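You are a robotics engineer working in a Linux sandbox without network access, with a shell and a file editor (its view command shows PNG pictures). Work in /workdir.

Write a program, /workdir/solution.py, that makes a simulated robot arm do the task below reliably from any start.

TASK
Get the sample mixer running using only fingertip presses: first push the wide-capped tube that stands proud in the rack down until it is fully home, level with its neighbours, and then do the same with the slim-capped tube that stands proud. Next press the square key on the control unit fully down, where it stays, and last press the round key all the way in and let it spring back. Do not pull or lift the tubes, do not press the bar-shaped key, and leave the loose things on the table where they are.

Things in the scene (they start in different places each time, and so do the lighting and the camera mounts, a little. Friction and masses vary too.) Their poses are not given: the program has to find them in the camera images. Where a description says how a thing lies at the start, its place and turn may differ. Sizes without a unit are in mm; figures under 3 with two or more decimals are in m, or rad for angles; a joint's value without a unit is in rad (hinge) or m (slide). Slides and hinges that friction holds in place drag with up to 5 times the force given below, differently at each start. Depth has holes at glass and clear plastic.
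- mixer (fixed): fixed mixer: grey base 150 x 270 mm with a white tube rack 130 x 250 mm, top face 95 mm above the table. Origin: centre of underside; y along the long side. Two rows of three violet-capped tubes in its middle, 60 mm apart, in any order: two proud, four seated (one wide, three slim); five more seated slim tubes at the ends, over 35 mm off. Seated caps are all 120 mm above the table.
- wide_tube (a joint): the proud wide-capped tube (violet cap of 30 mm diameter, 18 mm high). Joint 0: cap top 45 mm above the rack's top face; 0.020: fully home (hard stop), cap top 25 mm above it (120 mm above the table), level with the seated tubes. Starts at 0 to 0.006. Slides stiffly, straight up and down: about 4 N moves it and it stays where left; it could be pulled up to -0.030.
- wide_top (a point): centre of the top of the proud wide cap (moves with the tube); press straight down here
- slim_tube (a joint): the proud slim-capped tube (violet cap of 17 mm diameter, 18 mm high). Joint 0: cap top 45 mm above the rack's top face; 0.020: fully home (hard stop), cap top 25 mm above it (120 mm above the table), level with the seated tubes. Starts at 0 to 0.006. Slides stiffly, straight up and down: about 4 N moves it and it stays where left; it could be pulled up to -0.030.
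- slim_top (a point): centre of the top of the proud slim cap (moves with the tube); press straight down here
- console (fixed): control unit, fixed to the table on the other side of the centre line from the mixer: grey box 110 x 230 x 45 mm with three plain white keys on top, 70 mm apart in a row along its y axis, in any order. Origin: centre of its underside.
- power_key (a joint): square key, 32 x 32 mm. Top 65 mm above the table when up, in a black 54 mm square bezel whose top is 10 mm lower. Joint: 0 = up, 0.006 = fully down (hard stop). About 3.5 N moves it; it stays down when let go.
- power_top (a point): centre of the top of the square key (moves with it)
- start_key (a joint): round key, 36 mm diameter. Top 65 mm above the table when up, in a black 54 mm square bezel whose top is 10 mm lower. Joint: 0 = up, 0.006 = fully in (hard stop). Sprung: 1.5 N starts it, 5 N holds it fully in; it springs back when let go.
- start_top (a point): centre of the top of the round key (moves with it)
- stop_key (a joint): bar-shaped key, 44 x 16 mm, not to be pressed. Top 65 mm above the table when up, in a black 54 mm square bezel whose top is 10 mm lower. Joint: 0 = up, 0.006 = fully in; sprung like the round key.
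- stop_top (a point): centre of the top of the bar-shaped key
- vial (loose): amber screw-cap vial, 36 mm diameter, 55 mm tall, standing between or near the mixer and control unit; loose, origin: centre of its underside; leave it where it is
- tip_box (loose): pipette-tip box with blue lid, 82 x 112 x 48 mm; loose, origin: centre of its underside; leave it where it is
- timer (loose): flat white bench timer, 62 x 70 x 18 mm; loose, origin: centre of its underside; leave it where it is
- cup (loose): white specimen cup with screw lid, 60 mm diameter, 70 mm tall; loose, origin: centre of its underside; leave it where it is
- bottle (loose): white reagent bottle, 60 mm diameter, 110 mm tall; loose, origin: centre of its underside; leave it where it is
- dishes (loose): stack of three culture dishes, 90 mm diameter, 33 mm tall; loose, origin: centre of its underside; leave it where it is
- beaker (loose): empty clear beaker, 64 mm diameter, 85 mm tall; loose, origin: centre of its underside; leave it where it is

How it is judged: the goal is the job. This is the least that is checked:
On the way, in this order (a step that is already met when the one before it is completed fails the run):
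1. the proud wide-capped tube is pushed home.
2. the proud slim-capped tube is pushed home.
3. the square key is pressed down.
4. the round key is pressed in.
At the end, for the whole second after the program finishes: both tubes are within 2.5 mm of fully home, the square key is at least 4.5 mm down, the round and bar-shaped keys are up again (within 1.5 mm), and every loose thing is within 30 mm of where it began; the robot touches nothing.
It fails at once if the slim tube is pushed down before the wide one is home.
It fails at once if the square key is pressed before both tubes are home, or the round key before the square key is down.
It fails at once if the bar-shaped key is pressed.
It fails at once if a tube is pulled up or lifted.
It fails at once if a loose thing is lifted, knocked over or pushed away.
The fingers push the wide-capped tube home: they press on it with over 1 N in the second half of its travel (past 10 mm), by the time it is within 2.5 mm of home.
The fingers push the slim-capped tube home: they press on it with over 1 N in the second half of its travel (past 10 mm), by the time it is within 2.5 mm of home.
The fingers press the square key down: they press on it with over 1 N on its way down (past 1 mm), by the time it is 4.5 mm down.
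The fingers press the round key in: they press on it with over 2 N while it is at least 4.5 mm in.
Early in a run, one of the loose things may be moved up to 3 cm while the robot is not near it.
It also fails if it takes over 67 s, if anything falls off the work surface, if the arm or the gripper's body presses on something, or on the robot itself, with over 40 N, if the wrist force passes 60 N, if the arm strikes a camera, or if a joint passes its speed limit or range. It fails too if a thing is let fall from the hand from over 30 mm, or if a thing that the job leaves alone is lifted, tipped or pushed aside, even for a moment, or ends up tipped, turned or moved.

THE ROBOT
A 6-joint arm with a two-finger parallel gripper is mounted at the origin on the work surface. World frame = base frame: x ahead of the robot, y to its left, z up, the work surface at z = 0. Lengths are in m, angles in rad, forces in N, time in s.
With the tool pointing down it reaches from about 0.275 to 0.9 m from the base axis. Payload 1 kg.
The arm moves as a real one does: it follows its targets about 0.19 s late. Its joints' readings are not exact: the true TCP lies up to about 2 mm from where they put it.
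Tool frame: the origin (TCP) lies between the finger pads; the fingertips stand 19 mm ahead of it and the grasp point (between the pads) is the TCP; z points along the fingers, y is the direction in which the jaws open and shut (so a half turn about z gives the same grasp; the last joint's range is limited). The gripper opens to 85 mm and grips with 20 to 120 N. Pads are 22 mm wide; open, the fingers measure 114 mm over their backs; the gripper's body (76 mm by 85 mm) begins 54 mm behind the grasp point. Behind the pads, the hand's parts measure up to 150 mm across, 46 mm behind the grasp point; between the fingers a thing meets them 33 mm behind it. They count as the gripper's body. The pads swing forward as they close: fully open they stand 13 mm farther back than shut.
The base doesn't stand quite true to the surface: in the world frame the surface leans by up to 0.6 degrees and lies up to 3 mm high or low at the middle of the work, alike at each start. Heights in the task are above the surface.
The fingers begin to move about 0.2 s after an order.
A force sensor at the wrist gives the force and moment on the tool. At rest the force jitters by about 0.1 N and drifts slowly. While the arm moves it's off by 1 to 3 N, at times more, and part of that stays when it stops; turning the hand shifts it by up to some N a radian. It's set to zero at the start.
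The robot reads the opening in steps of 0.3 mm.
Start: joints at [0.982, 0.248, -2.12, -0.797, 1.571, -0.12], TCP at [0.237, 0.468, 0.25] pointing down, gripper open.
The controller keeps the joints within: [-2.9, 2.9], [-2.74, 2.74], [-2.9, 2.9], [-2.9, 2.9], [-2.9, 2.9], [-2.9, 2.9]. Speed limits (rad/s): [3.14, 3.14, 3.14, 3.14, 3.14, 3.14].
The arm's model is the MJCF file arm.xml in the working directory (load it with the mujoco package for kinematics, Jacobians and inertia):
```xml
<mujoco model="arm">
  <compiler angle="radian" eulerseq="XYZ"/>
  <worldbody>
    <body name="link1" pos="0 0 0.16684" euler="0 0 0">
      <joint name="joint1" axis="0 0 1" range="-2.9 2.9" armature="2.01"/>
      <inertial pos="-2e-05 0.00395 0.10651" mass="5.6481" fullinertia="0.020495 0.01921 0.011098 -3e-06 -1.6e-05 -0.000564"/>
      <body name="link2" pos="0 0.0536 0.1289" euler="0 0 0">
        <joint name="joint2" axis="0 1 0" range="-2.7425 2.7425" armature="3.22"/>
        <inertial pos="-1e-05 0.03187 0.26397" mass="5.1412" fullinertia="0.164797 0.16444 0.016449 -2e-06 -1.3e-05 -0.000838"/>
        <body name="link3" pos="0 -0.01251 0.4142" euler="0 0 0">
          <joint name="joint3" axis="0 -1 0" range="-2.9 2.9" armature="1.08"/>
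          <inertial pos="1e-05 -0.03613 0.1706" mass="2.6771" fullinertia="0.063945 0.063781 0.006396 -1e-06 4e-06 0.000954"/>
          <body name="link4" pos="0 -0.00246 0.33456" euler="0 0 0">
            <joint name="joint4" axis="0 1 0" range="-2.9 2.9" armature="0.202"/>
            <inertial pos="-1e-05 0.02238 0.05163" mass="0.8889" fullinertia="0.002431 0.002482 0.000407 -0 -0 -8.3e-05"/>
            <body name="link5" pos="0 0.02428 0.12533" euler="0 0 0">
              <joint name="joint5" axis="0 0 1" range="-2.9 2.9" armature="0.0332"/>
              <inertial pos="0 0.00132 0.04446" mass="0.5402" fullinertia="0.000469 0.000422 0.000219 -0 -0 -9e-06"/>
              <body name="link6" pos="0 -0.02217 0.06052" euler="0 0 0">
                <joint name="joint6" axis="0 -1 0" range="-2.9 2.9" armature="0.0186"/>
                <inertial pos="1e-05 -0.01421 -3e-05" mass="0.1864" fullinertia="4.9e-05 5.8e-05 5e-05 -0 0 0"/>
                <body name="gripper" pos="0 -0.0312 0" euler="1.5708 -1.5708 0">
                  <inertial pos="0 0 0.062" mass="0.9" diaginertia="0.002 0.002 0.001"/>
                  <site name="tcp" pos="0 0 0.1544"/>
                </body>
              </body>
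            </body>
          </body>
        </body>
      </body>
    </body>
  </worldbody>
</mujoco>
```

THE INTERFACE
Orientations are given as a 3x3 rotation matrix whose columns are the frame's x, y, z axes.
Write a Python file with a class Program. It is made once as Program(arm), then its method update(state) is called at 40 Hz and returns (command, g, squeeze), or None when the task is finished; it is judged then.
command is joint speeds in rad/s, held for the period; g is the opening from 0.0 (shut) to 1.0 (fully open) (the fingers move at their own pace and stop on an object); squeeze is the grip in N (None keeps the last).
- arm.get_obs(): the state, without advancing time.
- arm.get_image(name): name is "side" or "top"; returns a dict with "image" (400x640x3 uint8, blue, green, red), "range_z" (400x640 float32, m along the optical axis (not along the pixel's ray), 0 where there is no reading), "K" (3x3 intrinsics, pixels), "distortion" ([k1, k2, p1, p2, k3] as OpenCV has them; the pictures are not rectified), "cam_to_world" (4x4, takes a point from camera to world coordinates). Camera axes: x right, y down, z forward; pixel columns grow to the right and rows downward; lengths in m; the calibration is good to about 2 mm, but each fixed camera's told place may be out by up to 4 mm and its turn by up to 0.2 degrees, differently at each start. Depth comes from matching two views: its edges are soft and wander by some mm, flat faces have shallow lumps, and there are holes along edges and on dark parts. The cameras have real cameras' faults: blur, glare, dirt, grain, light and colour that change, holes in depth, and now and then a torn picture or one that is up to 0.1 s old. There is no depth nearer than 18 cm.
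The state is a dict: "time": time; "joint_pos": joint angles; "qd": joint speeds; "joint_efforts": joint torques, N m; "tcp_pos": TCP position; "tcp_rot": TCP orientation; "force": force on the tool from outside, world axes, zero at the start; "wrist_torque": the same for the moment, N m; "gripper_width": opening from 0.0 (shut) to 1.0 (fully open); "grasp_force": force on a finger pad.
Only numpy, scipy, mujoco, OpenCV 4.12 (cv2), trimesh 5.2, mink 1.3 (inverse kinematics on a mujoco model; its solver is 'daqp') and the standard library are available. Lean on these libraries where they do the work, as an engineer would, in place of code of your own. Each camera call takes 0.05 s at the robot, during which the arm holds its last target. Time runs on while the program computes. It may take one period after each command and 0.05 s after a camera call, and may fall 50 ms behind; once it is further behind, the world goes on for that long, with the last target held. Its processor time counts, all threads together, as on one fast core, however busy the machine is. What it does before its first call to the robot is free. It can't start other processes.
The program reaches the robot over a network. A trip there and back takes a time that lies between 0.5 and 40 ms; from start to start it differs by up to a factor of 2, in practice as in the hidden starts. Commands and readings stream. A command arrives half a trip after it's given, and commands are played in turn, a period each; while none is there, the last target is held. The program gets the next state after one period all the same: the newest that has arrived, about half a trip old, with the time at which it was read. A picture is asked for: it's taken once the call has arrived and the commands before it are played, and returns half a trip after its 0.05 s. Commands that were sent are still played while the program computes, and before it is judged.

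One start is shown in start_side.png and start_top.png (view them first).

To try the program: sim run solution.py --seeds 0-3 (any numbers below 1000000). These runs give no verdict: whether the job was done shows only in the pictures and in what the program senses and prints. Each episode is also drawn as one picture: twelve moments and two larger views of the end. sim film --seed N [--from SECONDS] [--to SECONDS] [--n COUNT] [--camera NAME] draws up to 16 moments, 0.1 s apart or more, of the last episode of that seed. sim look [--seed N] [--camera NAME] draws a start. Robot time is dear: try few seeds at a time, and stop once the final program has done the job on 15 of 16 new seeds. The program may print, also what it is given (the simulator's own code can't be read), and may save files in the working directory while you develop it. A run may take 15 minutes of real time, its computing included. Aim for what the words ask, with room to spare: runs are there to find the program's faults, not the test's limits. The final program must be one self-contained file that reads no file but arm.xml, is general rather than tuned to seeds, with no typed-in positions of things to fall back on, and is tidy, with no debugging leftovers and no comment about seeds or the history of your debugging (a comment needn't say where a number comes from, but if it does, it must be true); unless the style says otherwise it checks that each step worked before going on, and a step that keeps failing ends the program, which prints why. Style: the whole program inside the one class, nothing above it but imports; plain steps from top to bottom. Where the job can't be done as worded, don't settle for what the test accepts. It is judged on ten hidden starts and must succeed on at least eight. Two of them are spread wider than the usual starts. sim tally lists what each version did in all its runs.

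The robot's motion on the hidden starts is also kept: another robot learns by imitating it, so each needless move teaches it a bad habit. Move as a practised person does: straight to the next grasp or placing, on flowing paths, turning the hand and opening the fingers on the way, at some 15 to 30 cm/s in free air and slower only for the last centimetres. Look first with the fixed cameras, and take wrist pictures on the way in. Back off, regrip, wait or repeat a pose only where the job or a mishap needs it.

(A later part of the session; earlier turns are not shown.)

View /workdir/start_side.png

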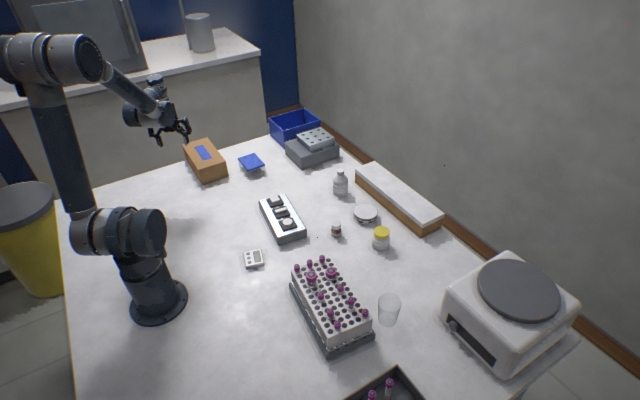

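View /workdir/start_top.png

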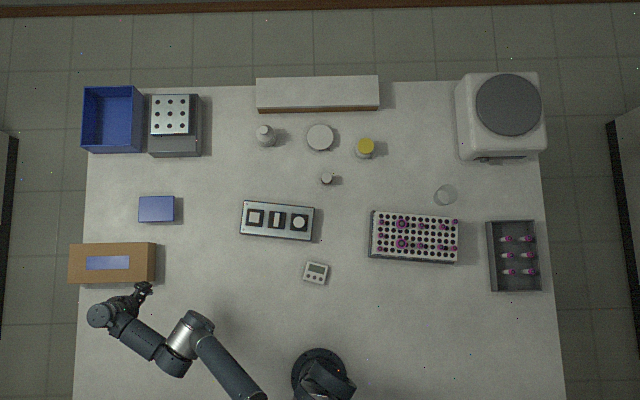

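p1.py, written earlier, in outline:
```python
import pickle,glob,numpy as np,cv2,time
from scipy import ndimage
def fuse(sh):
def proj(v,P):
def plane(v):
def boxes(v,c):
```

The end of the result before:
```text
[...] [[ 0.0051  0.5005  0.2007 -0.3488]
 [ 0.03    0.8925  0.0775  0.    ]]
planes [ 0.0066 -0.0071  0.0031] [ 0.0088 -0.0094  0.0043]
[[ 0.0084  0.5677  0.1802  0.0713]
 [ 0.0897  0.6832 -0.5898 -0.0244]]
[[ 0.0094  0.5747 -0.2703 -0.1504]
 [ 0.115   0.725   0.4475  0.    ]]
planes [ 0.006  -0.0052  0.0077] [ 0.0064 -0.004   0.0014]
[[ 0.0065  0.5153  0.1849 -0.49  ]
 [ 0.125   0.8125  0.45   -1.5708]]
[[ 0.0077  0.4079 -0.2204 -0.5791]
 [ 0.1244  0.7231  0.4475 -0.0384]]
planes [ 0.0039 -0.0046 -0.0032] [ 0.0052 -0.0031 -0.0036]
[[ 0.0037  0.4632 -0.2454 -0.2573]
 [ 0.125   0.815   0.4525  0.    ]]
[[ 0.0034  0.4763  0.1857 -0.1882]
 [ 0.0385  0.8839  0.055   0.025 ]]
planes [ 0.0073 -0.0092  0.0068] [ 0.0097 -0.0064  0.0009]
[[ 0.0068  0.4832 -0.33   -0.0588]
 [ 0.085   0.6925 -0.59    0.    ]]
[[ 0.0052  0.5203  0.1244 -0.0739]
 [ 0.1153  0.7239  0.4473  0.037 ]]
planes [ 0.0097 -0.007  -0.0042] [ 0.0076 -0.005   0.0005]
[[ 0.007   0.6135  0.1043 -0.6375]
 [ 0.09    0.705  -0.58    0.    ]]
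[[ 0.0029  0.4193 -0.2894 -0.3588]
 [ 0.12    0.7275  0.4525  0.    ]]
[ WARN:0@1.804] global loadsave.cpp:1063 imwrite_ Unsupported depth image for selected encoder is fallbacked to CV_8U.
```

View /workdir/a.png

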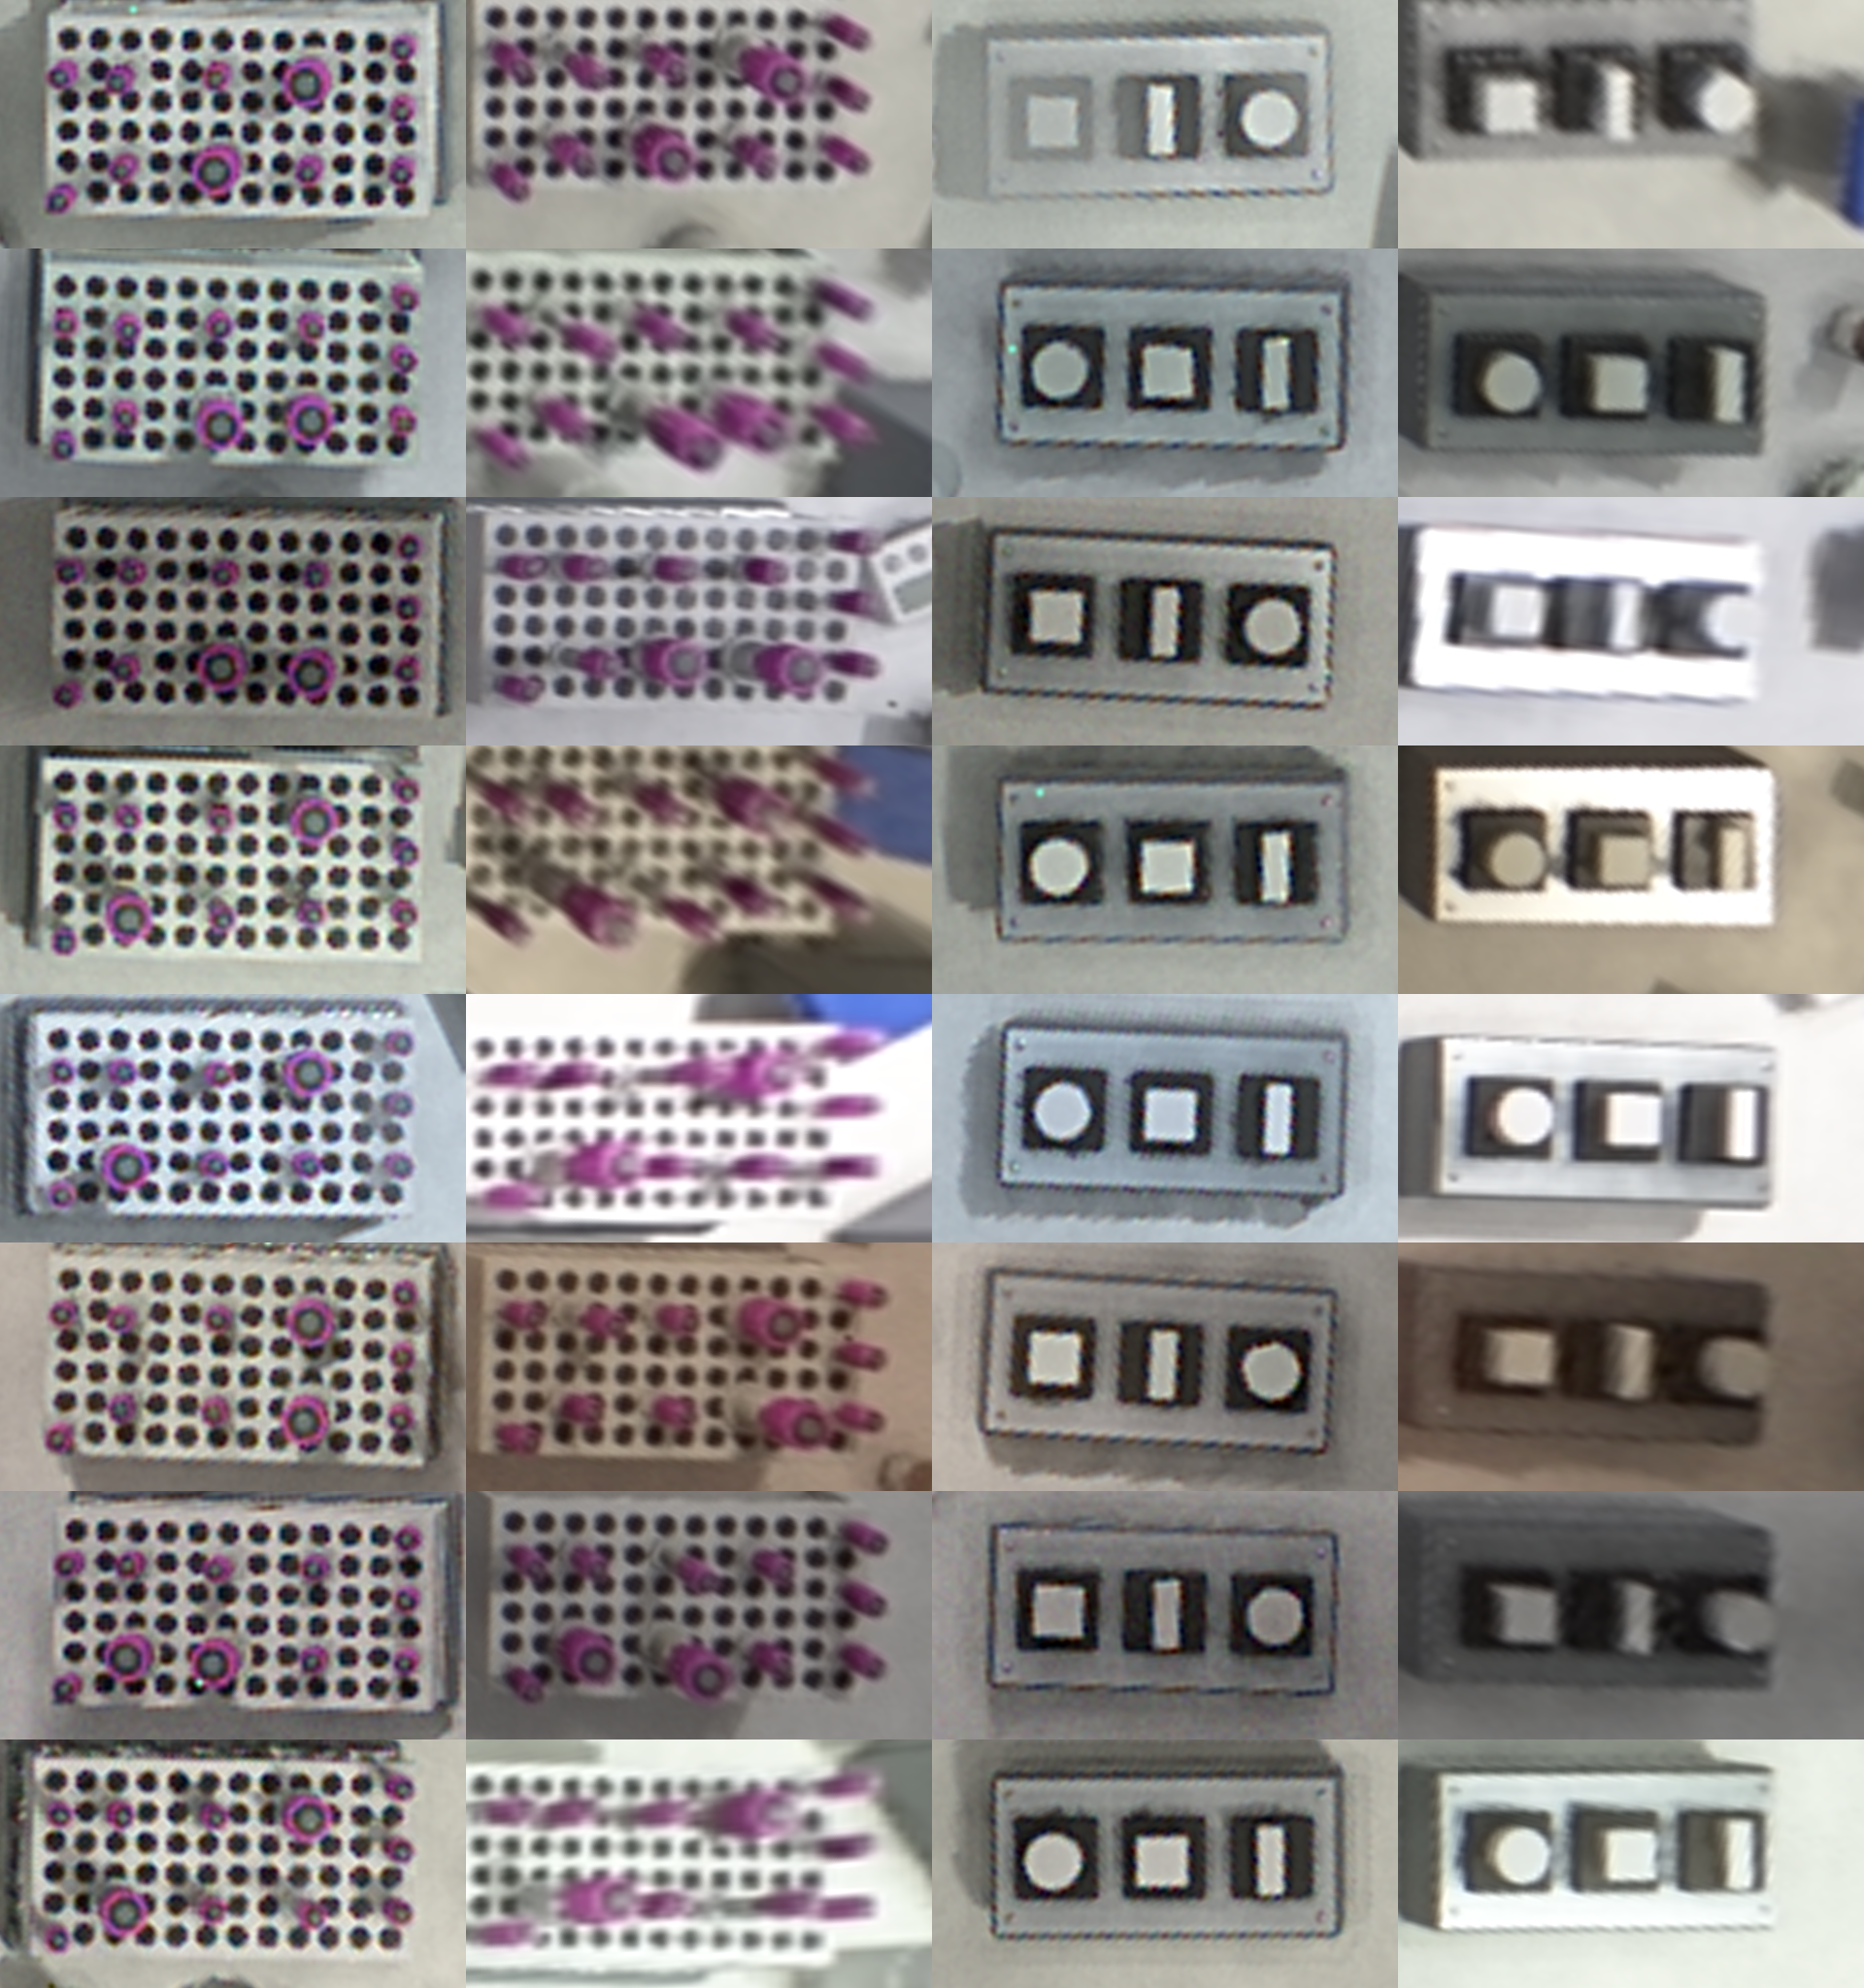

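```bash
cd /workdir; cat > head.py <<'E'
import itertools

import cv2
import mujoco
import numpy as np
from scipy import ndimage
from scipy.interpolate import BPoly
from scipy.optimize import least_squares
from scipy.spatial.transform import Rotation


class Program:
    """Presses two tubes home and then two keys, with the tips of the shut fingers."""

    # The scene, in m; heights are above the table.
    RACK_SIZE, RACK_TOP = (0.130, 0.250), 0.095
    CAP_GRID = np.array([(x, y) for x in (-0.03, 0.03) for y in (-0.06, 0.0, 0.06)])
    WIDE_RADIUS, SLIM_RADIUS, CAP_LENGTH = 0.015, 0.0085, 0.018
    SEATED_TOP, PROUD_TOP = 0.120, (0.134, 0.140)
    CONSOLE_SIZE, CONSOLE_TOP = (0.110, 0.230), 0.045
    KEY_PITCH, KEY_TOP, BEZEL_TOP, KEY_TRAVEL = 0.070, 0.065, 0.055, 0.006
    REACH = (0.275, 0.9)

E
cat > see.py <<'E'
    # ------------------------------------------------------------------ seeing

    def look(self):
        """Finds the things to press; takes fresh pictures if the first leave doubt."""
        shots = {"top": [], "side": []}
        for _ in range(self.TRIES):
            for _ in range(3):
                for name in shots:
                    shots[name].append(self.arm.get_image(name))
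            top, side = self.make_view(shots["top"]), self.make_view(shots["side"])
            try:
                tubes, side_offset = self.find_tubes(top, side)
                keys = self.find_keys(top, side)
            except LookupError as error:
                doubt = error
                continue
            self.table = (top["table"] + side["table"]) / 2
            correction = self.SIDE_WEIGHT * side_offset
            return {name: np.r_[point[:2] + correction, point[2]]
                    for name, point in {**tubes, **keys}.items()}
        raise RuntimeError(str(doubt))

    def make_view(self, shots):
        """Merges one camera's shots and refers its heights to the table it sees."""
        K, distortion, pose = (shots[0][k] for k in ("K", "distortion", "cam_to_world"))
        image = np.sort([s["image"] for s in shots], axis=0)[len(shots) // 2]
        depths = np.array([s["range_z"] for s in shots])
        depth = depths.sum(0) / np.maximum((depths > 0).sum(0), 1)

        rows, cols = np.nonzero(depth)
        pixels = np.c_[cols, rows].astype(float)[:, None]
        rays = cv2.undistortPoints(pixels, K, distortion)[:, 0]
        cloud = np.c_[rays, np.ones(len(rays))] * depth[rows, cols, None]
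        cloud = cloud @ pose[:3, :3].T + pose[:3, 3]
        radius = np.hypot(cloud[:, 0], cloud[:, 1])
        cloud = cloud[(cloud[:, 0] > 0) & (radius > self.REACH[0] / 2) & (radius < self.REACH[1])]

        basis = np.c_[cloud[:, :2], np.ones(len(cloud))]
        table = np.zeros(3)
        for tolerance in (0.025, 0.012, 0.008):
            flat = np.abs(basis @ table - cloud[:, 2]) < tolerance
            table = np.linalg.lstsq(basis[flat], cloud[flat, 2], rcond=None)[0]
        cloud[:, 2] -= basis @ table
        level = np.eye(4)
        level[2, [0, 1, 3]] = -table
        return {"image": image.astype(np.float32), "K": K, "distortion": distortion,
                "pose": level @ pose, "cloud": cloud, "table": table}

    @staticmethod
    def place(pose, points):
        """Takes xy points from a frame (x, y, yaw) to the world."""
        c, s = np.cos(pose[2]), np.sin(pose[2])
        return np.asarray(points) @ np.array([[c, s], [-s, c]]) + pose[:2]

    @staticmethod
    def mesh(half_x, half_y, step):
        """A centred grid of xy points; x runs along the first axis."""
        nx, ny = round(half_x / step), round(half_y / step)
        return np.moveaxis(np.mgrid[-nx:nx + 1, -ny:ny + 1], 0, -1) * step

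    def rectify(self, view, pose, points, height):
        """The picture's colours at a grid of points on a level plane."""
        to_camera = np.linalg.inv(view["pose"])
        corner_xy = self.place(pose, points)
        p = corner_xy @ to_camera[:3, :2].T + to_camera[:3, 2] * height + to_camera[:3, 3]
        x, y = p[..., 0] / p[..., 2], p[..., 1] / p[..., 2]
        k1, k2, p1, p2, k3 = view["distortion"]
        r2 = x * x + y * y
        radial = 1 + r2 * (k1 + r2 * (k2 + r2 * k3))
        K = view["K"]
        u = K[0, 0] * (x * radial + 2 * p1 * x * y + p2 * (r2 + 2 * x * x)) + K[0, 2]
        v = K[1, 1] * (y * radial + 2 * p2 * x * y + p1 * (r2 + 2 * y * y)) + K[1, 2]
        return cv2.remap(view["image"], np.float32(u), np.float32(v), cv2.INTER_CUBIC,
                         borderMode=cv2.BORDER_REPLICATE)

    def find_box(self, view, size, low, high, name):
        """Rough (x, y, yaw) of the free-standing box whose top lies between two heights."""
        step, cloud = 0.006, view["cloud"]
        corner = np.array([0.0, -self.REACH[1]])
        shape = (round(self.REACH[1] / step) + 1, round(2 * self.REACH[1] / step) + 1)
        cells = np.rint((cloud[:, :2] - corner) / step).astype(int)
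        heights = np.zeros(shape, np.float32)
        np.maximum.at(heights, tuple(cells.T), np.float32(cloud[:, 2]))
        on_top = np.float32((heights > low) & (heights < high))
        raised = np.float32(heights > low)

        best, points = (-1.0, None), self.mesh(0.17, 0.17, step)
        for yaw in np.radians(np.arange(-90, 90, 5)):
            outside = (np.abs(self.place(np.array([0, 0, -yaw]), points)) - np.array(size) / 2).max(-1)
            body, border = np.float32(outside < 0), np.float32((outside > 0.004) & (outside < 0.025))
            score = (cv2.filter2D(on_top, -1, body / body.sum())
                     - cv2.filter2D(raised, -1, border / border.sum()))
            cell = np.unravel_index(score.argmax(), shape)
            if score[cell] > best[0]:
                best = (score[cell], np.r_[corner + np.array(cell) * step, yaw])
        self.dbg(name, best)
        if best[0] < 0.5:
            raise LookupError(f"cannot find the {name}")
        return best[1]

    @staticmethod
    def violet(colours):
        """How violet each pixel is, once the prevailing light's tint is taken out."""
        white = np.percentile(colours[::3, ::3].reshape(-1, 3), 70, axis=0)
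        blue, green, red = np.moveaxis(colours / white, -1, 0)
        excess = np.minimum((red + blue) / 2, np.minimum(red, blue) * 1.3) - green
        return np.float32(np.maximum(excess, 0) / np.sqrt(np.maximum(red, 0) + 0.2))

    def draw_caps(self, view, pose, points, caps):
        """How caps (x, y, top, radius in the frame `pose`) look, rectified at the seated height."""
        camera = view["pose"][:3, 3]
        eye = self.place(np.array([0, 0, -pose[2]]), camera[:2] - pose[:2])
        x, y = np.float32(points[:, :1, 0]), np.float32(points[:1, :, 1])
        picture = np.zeros(points.shape[:2], np.float32)
        for *centre, top, radius in sorted(caps, key=lambda cap: -np.hypot(*(cap[:2] - eye))):
            head, foot = (eye + (centre - eye) * (camera[2] - self.SEATED_TOP) / (camera[2] - z)
                          for z in (top, top - self.CAP_LENGTH))
            (hx, hy), (ax, ay) = head.tolist(), (foot - head).tolist()
            dx, dy = x - hx, y - hy
            along = np.clip((dx * ax + dy * ay) / (ax * ax + ay * ay), 0, 1)
            cover = np.clip((float(radius) - np.hypot(dx - along * ax, dy - along * ay)) / 0.005 + 0.5, 0, 1)
            grey_centre = np.clip((0.55 * float(radius) - np.hypot(dx, dy)) / 0.005 + 0.5, 0, 1)
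            picture += cover * (1 - 0.9 * grey_centre - picture)
        return cv2.GaussianBlur(picture, (0, 0), 1.0)

    def find_tubes(self, top, side):
        """The proud caps' tops, and how far the side camera's view of them is from the top one's."""
        rack = self.find_box(top, self.RACK_SIZE, self.RACK_TOP - 0.017, self.PROUD_TOP[1] + 0.01, "rack")
        step = 0.002
        points = self.mesh(0.10, 0.16, step)
        seen = [self.violet(self.rectify(view, rack, points, self.SEATED_TOP)) for view in (top, side)]

        # From above: the grid of six caps, which two of them are wide, and the caps at the ends.
        blobs = ndimage.gaussian_filter(seen[0], 0.006 / step)
        grids = np.array([(x, y, yaw) for x, y in self.mesh(0.016, 0.026, step).reshape(-1, 2)
                          for yaw in np.radians(np.arange(-8, 9))])
        turned = (self.CAP_GRID @ [1, 1j]) * np.exp(1j * grids[:, 2:])
        nodes = np.array([turned.real + grids[:, :1], turned.imag + grids[:, 1:2]])
        strength = ndimage.map_coordinates(blobs, (nodes - points[0, 0, :, None, None]) / step, order=1)
        grid = grids[np.log(strength + 1e-3).sum(1).argmax()]
        centres = self.place(grid, self.CAP_GRID)
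        amount = [seen[0][np.linalg.norm(points - c, axis=-1) < 0.02].sum() for c in centres]
        slims, wides = np.split(np.argsort(amount), [4])
        radii = np.where(np.isin(range(6), wides), self.WIDE_RADIUS, self.SLIM_RADIUS)
        peaks = (blobs == ndimage.maximum_filter(blobs, 11)) & (blobs > 0.4 * np.median(blobs[tuple(
            np.rint((centres[slims] - points[0, 0]) / step).astype(int).T)]))
        ends = [np.r_[p, self.SEATED_TOP, self.SLIM_RADIUS] for p in points[peaks]
                if np.linalg.norm(centres - p, axis=1).min() > 0.028]

        def caps(grid, pair, tops, shift=(0, 0)):
            middle = np.c_[self.place(grid, self.CAP_GRID), np.full(6, self.SEATED_TOP), radii]
            middle[list(pair), 2] = tops
            return np.vstack([middle, *ends]) + np.r_[shift, 0, 0]

        # From the side: which wide and which slim cap must be raised to explain the picture.
        margin, guess, trials = 10, np.mean(self.PROUD_TOP), []
        for pair in itertools.product(wides, slims):
            drawn = self.draw_caps(side, rack, points[margin:-margin, margin:-margin], caps(grid, pair, guess))
            match = cv2.matchTemplate(seen[1], drawn, cv2.TM_CCOEFF_NORMED)
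            shift = (np.array(np.unravel_index(match.argmax(), match.shape)) - margin) * step
            trials.append((match.max(), pair, shift))
        trials.sort(key=lambda trial: -trial[0])
        score, pair, shift = trials[0]
        self.dbg('tubes', np.sort(amount), len(ends), [(round(float(t[0]), 3), *map(int, t[1])) for t in trials[:3]])
        if score < 0.6 or score - trials[1][0] < 0.005:
            raise LookupError("cannot tell which tubes stand proud")

        # Both views together: the grid's pose and the two heights.
        def misfit(p):
            errors = []
            for view, picture, offset in ((top, seen[0], (0, 0)), (side, seen[1], p[5:])):
                drawn = self.draw_caps(view, rack, points, caps(p[:3], pair, p[3:5], offset)).ravel()
                errors.append(drawn / np.linalg.norm(drawn) - picture.ravel() / np.linalg.norm(picture))
            return np.concatenate(errors).astype(float)

        start = np.r_[grid, guess, guess, shift]
        scale = np.array([1, 1, 15, 1, 1, 1, 1]) * 0.001
        fit = start + scale * (least_squares(lambda d: misfit(start + scale * (d - 10)), np.full(7, 10.0),
                                             diff_step=0.01, x_scale=1.0, max_nfev=4).x - 10)
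        self.dbg('fit', fit, (fit - start) * 1000)
        tops = np.c_[self.place(rack, self.place(fit, self.CAP_GRID[list(pair)])),
                     np.clip(fit[3:5], *self.PROUD_TOP)]
        return {"wide tube": tops[0], "slim tube": tops[1]}, self.place(rack, fit[5:]) - rack[:2]

    def key_matches(self, view, pose, step, slack):
        """For each of the three places, each key shape's match as the row is shifted about."""
        shapes = {"square key": lambda p: np.abs(p).max(-1) - 0.016,
                  "round key": lambda p: np.linalg.norm(p, axis=-1) - 0.018,
                  "bar key": lambda p: (np.abs(p) - (0.022, 0.008)).max(-1)}
        half = 0.024
        window = self.mesh(half, half, step)
        row = self.mesh(half + slack, half + slack + self.KEY_PITCH, step)
        grey = self.rectify(view, pose, row, self.KEY_TOP).mean(-1)
        camera = view["pose"][:3, 3]
        eye = self.place(np.array([0, 0, -pose[2]]), camera[:2] - pose[:2])
        foot = eye * (self.KEY_TOP - self.BEZEL_TOP) / (camera[2] - self.BEZEL_TOP)
        matches, pitch = {}, round(self.KEY_PITCH / step)
        for name, distance in shapes.items():
            layers = [np.clip(0.5 - distance(window - f * foot) / 0.004, 0, 1) for f in (0, 0.5, 1)]
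            drawn = np.float32(layers[0] + np.max(layers, axis=0)) / 2
            match = cv2.matchTemplate(grey, drawn, cv2.TM_CCOEFF_NORMED)
            matches[name] = [match[:, i * pitch:i * pitch + len(match)] for i in range(3)]
        return {order: sum(matches[name][i] for i, name in enumerate(order)) / 3
                for order in itertools.permutations(shapes)}

    def find_keys(self, top, side):
        """The tops of the three keys, told apart by their outlines."""
        pose = self.find_box(top, self.CONSOLE_SIZE, self.CONSOLE_TOP - 0.013, self.KEY_TOP + 0.01,
                             "control unit")
        step, slack = 0.001, 0.018
        poses = [pose + (0, 0, turn) for turn in np.radians(np.arange(-6, 7, 1.5))]
        pose, above = max(((p, self.key_matches(top, p, step, slack)) for p in poses),
                          key=lambda trial: max(m.max() for m in trial[1].values()))
        aside = self.key_matches(side, pose, step, slack)
        scores = {order: above[order].max() + self.SIDE_WEIGHT * aside[order].max() for order in above}
        order, runner_up = sorted(scores, key=scores.get, reverse=True)[:2]
        self.dbg('keys', order, above[order].max(), above[order].max() - above[runner_up].max(), aside[order].max(), aside[order].max() - aside[runner_up].max())
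        if above[order].max() < 0.6 or scores[order] - scores[runner_up] < 0.01:
            raise LookupError("cannot tell the keys apart")
        shift = np.array(np.unravel_index(above[order].argmax(), above[order].shape)) * step - slack
        return {name: np.r_[self.place(pose, shift + (0, (i - 1) * self.KEY_PITCH)), self.KEY_TOP]
                for i, name in enumerate(order)}
E
cat > off.py <<'E'
import pickle,glob,time,sys,numpy as np,cv2
cv2.setNumThreads(1)
from p1 import D,fuse,proj
exec(open('head.py').read()+"    TRIES=1;SIDE_WEIGHT=.3\n    def dbg(s,*a): print('  ',*a)\n"+open('see.py').read())
class A:
    def __init__(s,d): s.d={k:list(d[k]) for k in('top','side')}
    def get_image(s,n): return s.d[n].pop(0)
R=[]
for k,d in enumerate(D):
    p=Program();p.arm=A(d);t=time.process_time();print(k)
    try:r=p.look()
    except RuntimeError as e: print('FAIL',e);continue
    print('   t',time.process_time()-t,p.table)
    row=[]
    for n in('top','side'):
        v=d[n][0];P=np.array([q+[0,0,p.table@[q[0],q[1],1]] for q in r.values()]);uv=proj(v,P)
        for sl in(slice(0,2),slice(2,5)):
            c=uv[sl].mean(0).astype(int)-[48,30];im=cv2.resize(v['image'][c[1]:c[1]+60,c[0]:c[0]+96],None,fx=5,fy=4,interpolation=cv2.INTER_CUBIC)
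            for nm,q in list(zip(r,uv))[sl]:
                q=tuple(((q-c+.5)*[5,4]).astype(int));cv2.circle(im,q,2,(0,255,0),-1);cv2.putText(im,nm[:2],(q[0]+5,q[1]-12),0,.6,(0,255,255),2)
            row.append(im)
    R.append(np.hstack(row))
cv2.imwrite('a.png',np.vstack(R[-8:]))
E
OMP_NUM_THREADS=1 python off.py
```

View /workdir/a.png

```text
0
   rack (np.float32(0.9404337), array([ 0.594 , -0.294 , -0.1745]))
   tubes [29.2034 29.4625 33.0249 33.6521 44.4962 60.4373] 5 [(0.911, 2, 0), (0.852, 2, 1), (0.848, 2, 5)]
   fit [-0.0024 -0.0106  0.0602  0.1351  0.1358 -0.0038 -0.0051] [  5.5936  -2.6338 -27.0221  -1.8501  -1.1638  -3.7877   0.8917]
   control unit (np.float32(0.945903), array([0.546 , 0.186 , 0.2618]))
   keys ('square key', 'bar key', 'round key') 0.95700616 0.04773587 0.8166435 0.033794224
   t 0.6624077700000001 [ 0.0059 -0.0043 -0.0027]
1
   rack (np.float32(0.979094), array([0.624, 0.144, 0.   ]))
   tubes [25.6589 25.8039 27.225  27.281  48.2088 55.1042] 5 [(0.91, 4, 0), (0.833, 4, 2), (0.822, 4, 1)]
   fit [-0.0007 -0.0119  0.0081  0.1362  0.1338  0.0093 -0.0041] [  5.3337   0.1324 -44.2649  -0.7822  -3.217   -2.6502  -0.0555]
   control unit (np.float32(0.9288333), array([ 0.546 , -0.258 , -0.2618]))
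   keys ('round key', 'square key', 'bar key') 0.9716659 0.049999714 0.86898535 0.03979945
   t 0.6099511200000001 [ 0.0064 -0.0034 -0.0038]
2
   rack (np.float32(0.9669011), array([ 0.396 , -0.258 , -0.3491]))
   tubes [21.9433 26.2351 26.3598 27.5419 42.0731 53.5348] 5 [(0.927, 5, 3), (0.866, 5, 0), (0.864, 5, 1)]
   fit [-0.0014 -0.0052 -0.0296  0.1398  0.1387 -0.0018 -0.0022] [  2.5907  -5.2181 -29.5524   2.8      1.732   -1.8313   3.7657]
   control unit (np.float32(0.9061166), array([ 0.504 ,  0.198 , -0.4363]))
   keys ('square key', 'bar key', 'round key') 0.95678973 0.04975015 0.646439 -0.009602666
   t 0.6255105799999998 [ 0.01   -0.0052  0.0005]
3
   rack (np.float32(0.9387466), array([0.57  , 0.18  , 0.0873]))
   tubes [17.234  17.5282 19.4912 20.0528 35.656  44.6996] 5 [(0.882, 3, 4), (0.762, 3, 0), (0.761, 3, 1)]
   fit [-0.0031 -0.0072 -0.0304  0.1363  0.1367 -0.0036 -0.004 ] [ 4.9326  2.7645  4.4764 -0.7461 -0.3491 -3.6166 -2.0108]
   control unit (np.float32(0.92388237), array([ 0.576 , -0.27  , -0.1745]))
   keys ('round key', 'square key', 'bar key') 0.97342795 0.050134778 0.49541295 0.0025001466
   t 0.6308956700000001 [ 0.0069 -0.0083  0.0003]
4
   rack (np.float32(0.92358804), array([ 0.516 ,  0.186 , -0.5236]))
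   tubes [21.8631 22.6251 22.806  22.8635 44.1887 45.9534] 6 [(0.904, 3, 1), (0.829, 3, 4), (0.828, 3, 5)]
   fit [ 0.001  -0.0115  0.029   0.1349  0.1339  0.0003  0.0044] [ 3.0295  4.4562 -5.9213 -2.1442 -3.1466 -1.7    -1.6412]
   control unit (np.float32(0.93276113), array([ 0.408 , -0.216 , -0.6109]))
   keys ('round key', 'square key', 'bar key') 0.9827189 0.050514817 0.75064754 0.035006106
   t 0.645563739 [ 0.0061 -0.0044  0.0015]
5
   rack (np.float32(0.94515246), array([ 0.462 , -0.246 , -0.2618]))
   tubes [17.6018 19.4237 21.0599 21.3489 31.324  37.098 ] 5 [(0.883, 5, 0), (0.822, 5, 1), (0.804, 5, 3)]
   fit [ 0.0005 -0.0109 -0.0272  0.1408  0.1364  0.0032  0.0046] [  4.4557  -0.8891 -62.1452   3.8249  -0.5529  -2.7994   0.5628]
   control unit (np.float32(0.94236827), array([ 0.474 ,  0.186 , -0.2618]))
   keys ('square key', 'bar key', 'round key') 0.9778533 0.049840927 0.8769691 0.010687292
   t 0.6307294600000004 [ 0.005  -0.005  -0.0057]
6
   rack (np.float32(0.9686411), array([ 0.48, -0.33,  0.  ]))
   tubes [25.0587 25.1981 28.0155 28.3174 46.4439 54.3585] 5 [(0.918, 4, 1), (0.853, 4, 2), (0.851, 4, 0)]
   fit [ 0.0012 -0.0087 -0.0753  0.1391  0.1378  0.0041  0.0018] [  1.194   -4.7494 -22.9488   2.0774   0.8179   0.0965   3.7712]
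   control unit (np.float32(0.9584007), array([ 0.522 ,  0.126 , -0.0873]))
   keys ('square key', 'bar key', 'round key') 0.9729802 0.048683345 0.8164277 0.020627797
   t 0.6400687700000001 [ 0.0082 -0.0075 -0.0001]
7
   rack (np.float32(0.9554894), array([ 0.612 ,  0.102 , -0.6109]))
   tubes [22.2243 22.5882 22.7571 23.7345 44.716  50.4671] 5 [(0.932, 3, 5), (0.85, 3, 1), (0.843, 3, 0)]
   fit [ 0.0001 -0.0086 -0.0405  0.1339  0.1367 -0.0038  0.0033] [ 2.0905  5.3728 -5.6046 -3.103  -0.267  -1.8272 -2.6715]
   control unit (np.float32(0.93900704), array([ 0.42  , -0.288 , -0.3491]))
   keys ('round key', 'square key', 'bar key') 0.98324066 0.05197251 0.71073467 0.03405404
   t 0.61699912 [ 0.0089 -0.0062 -0.0062]
```

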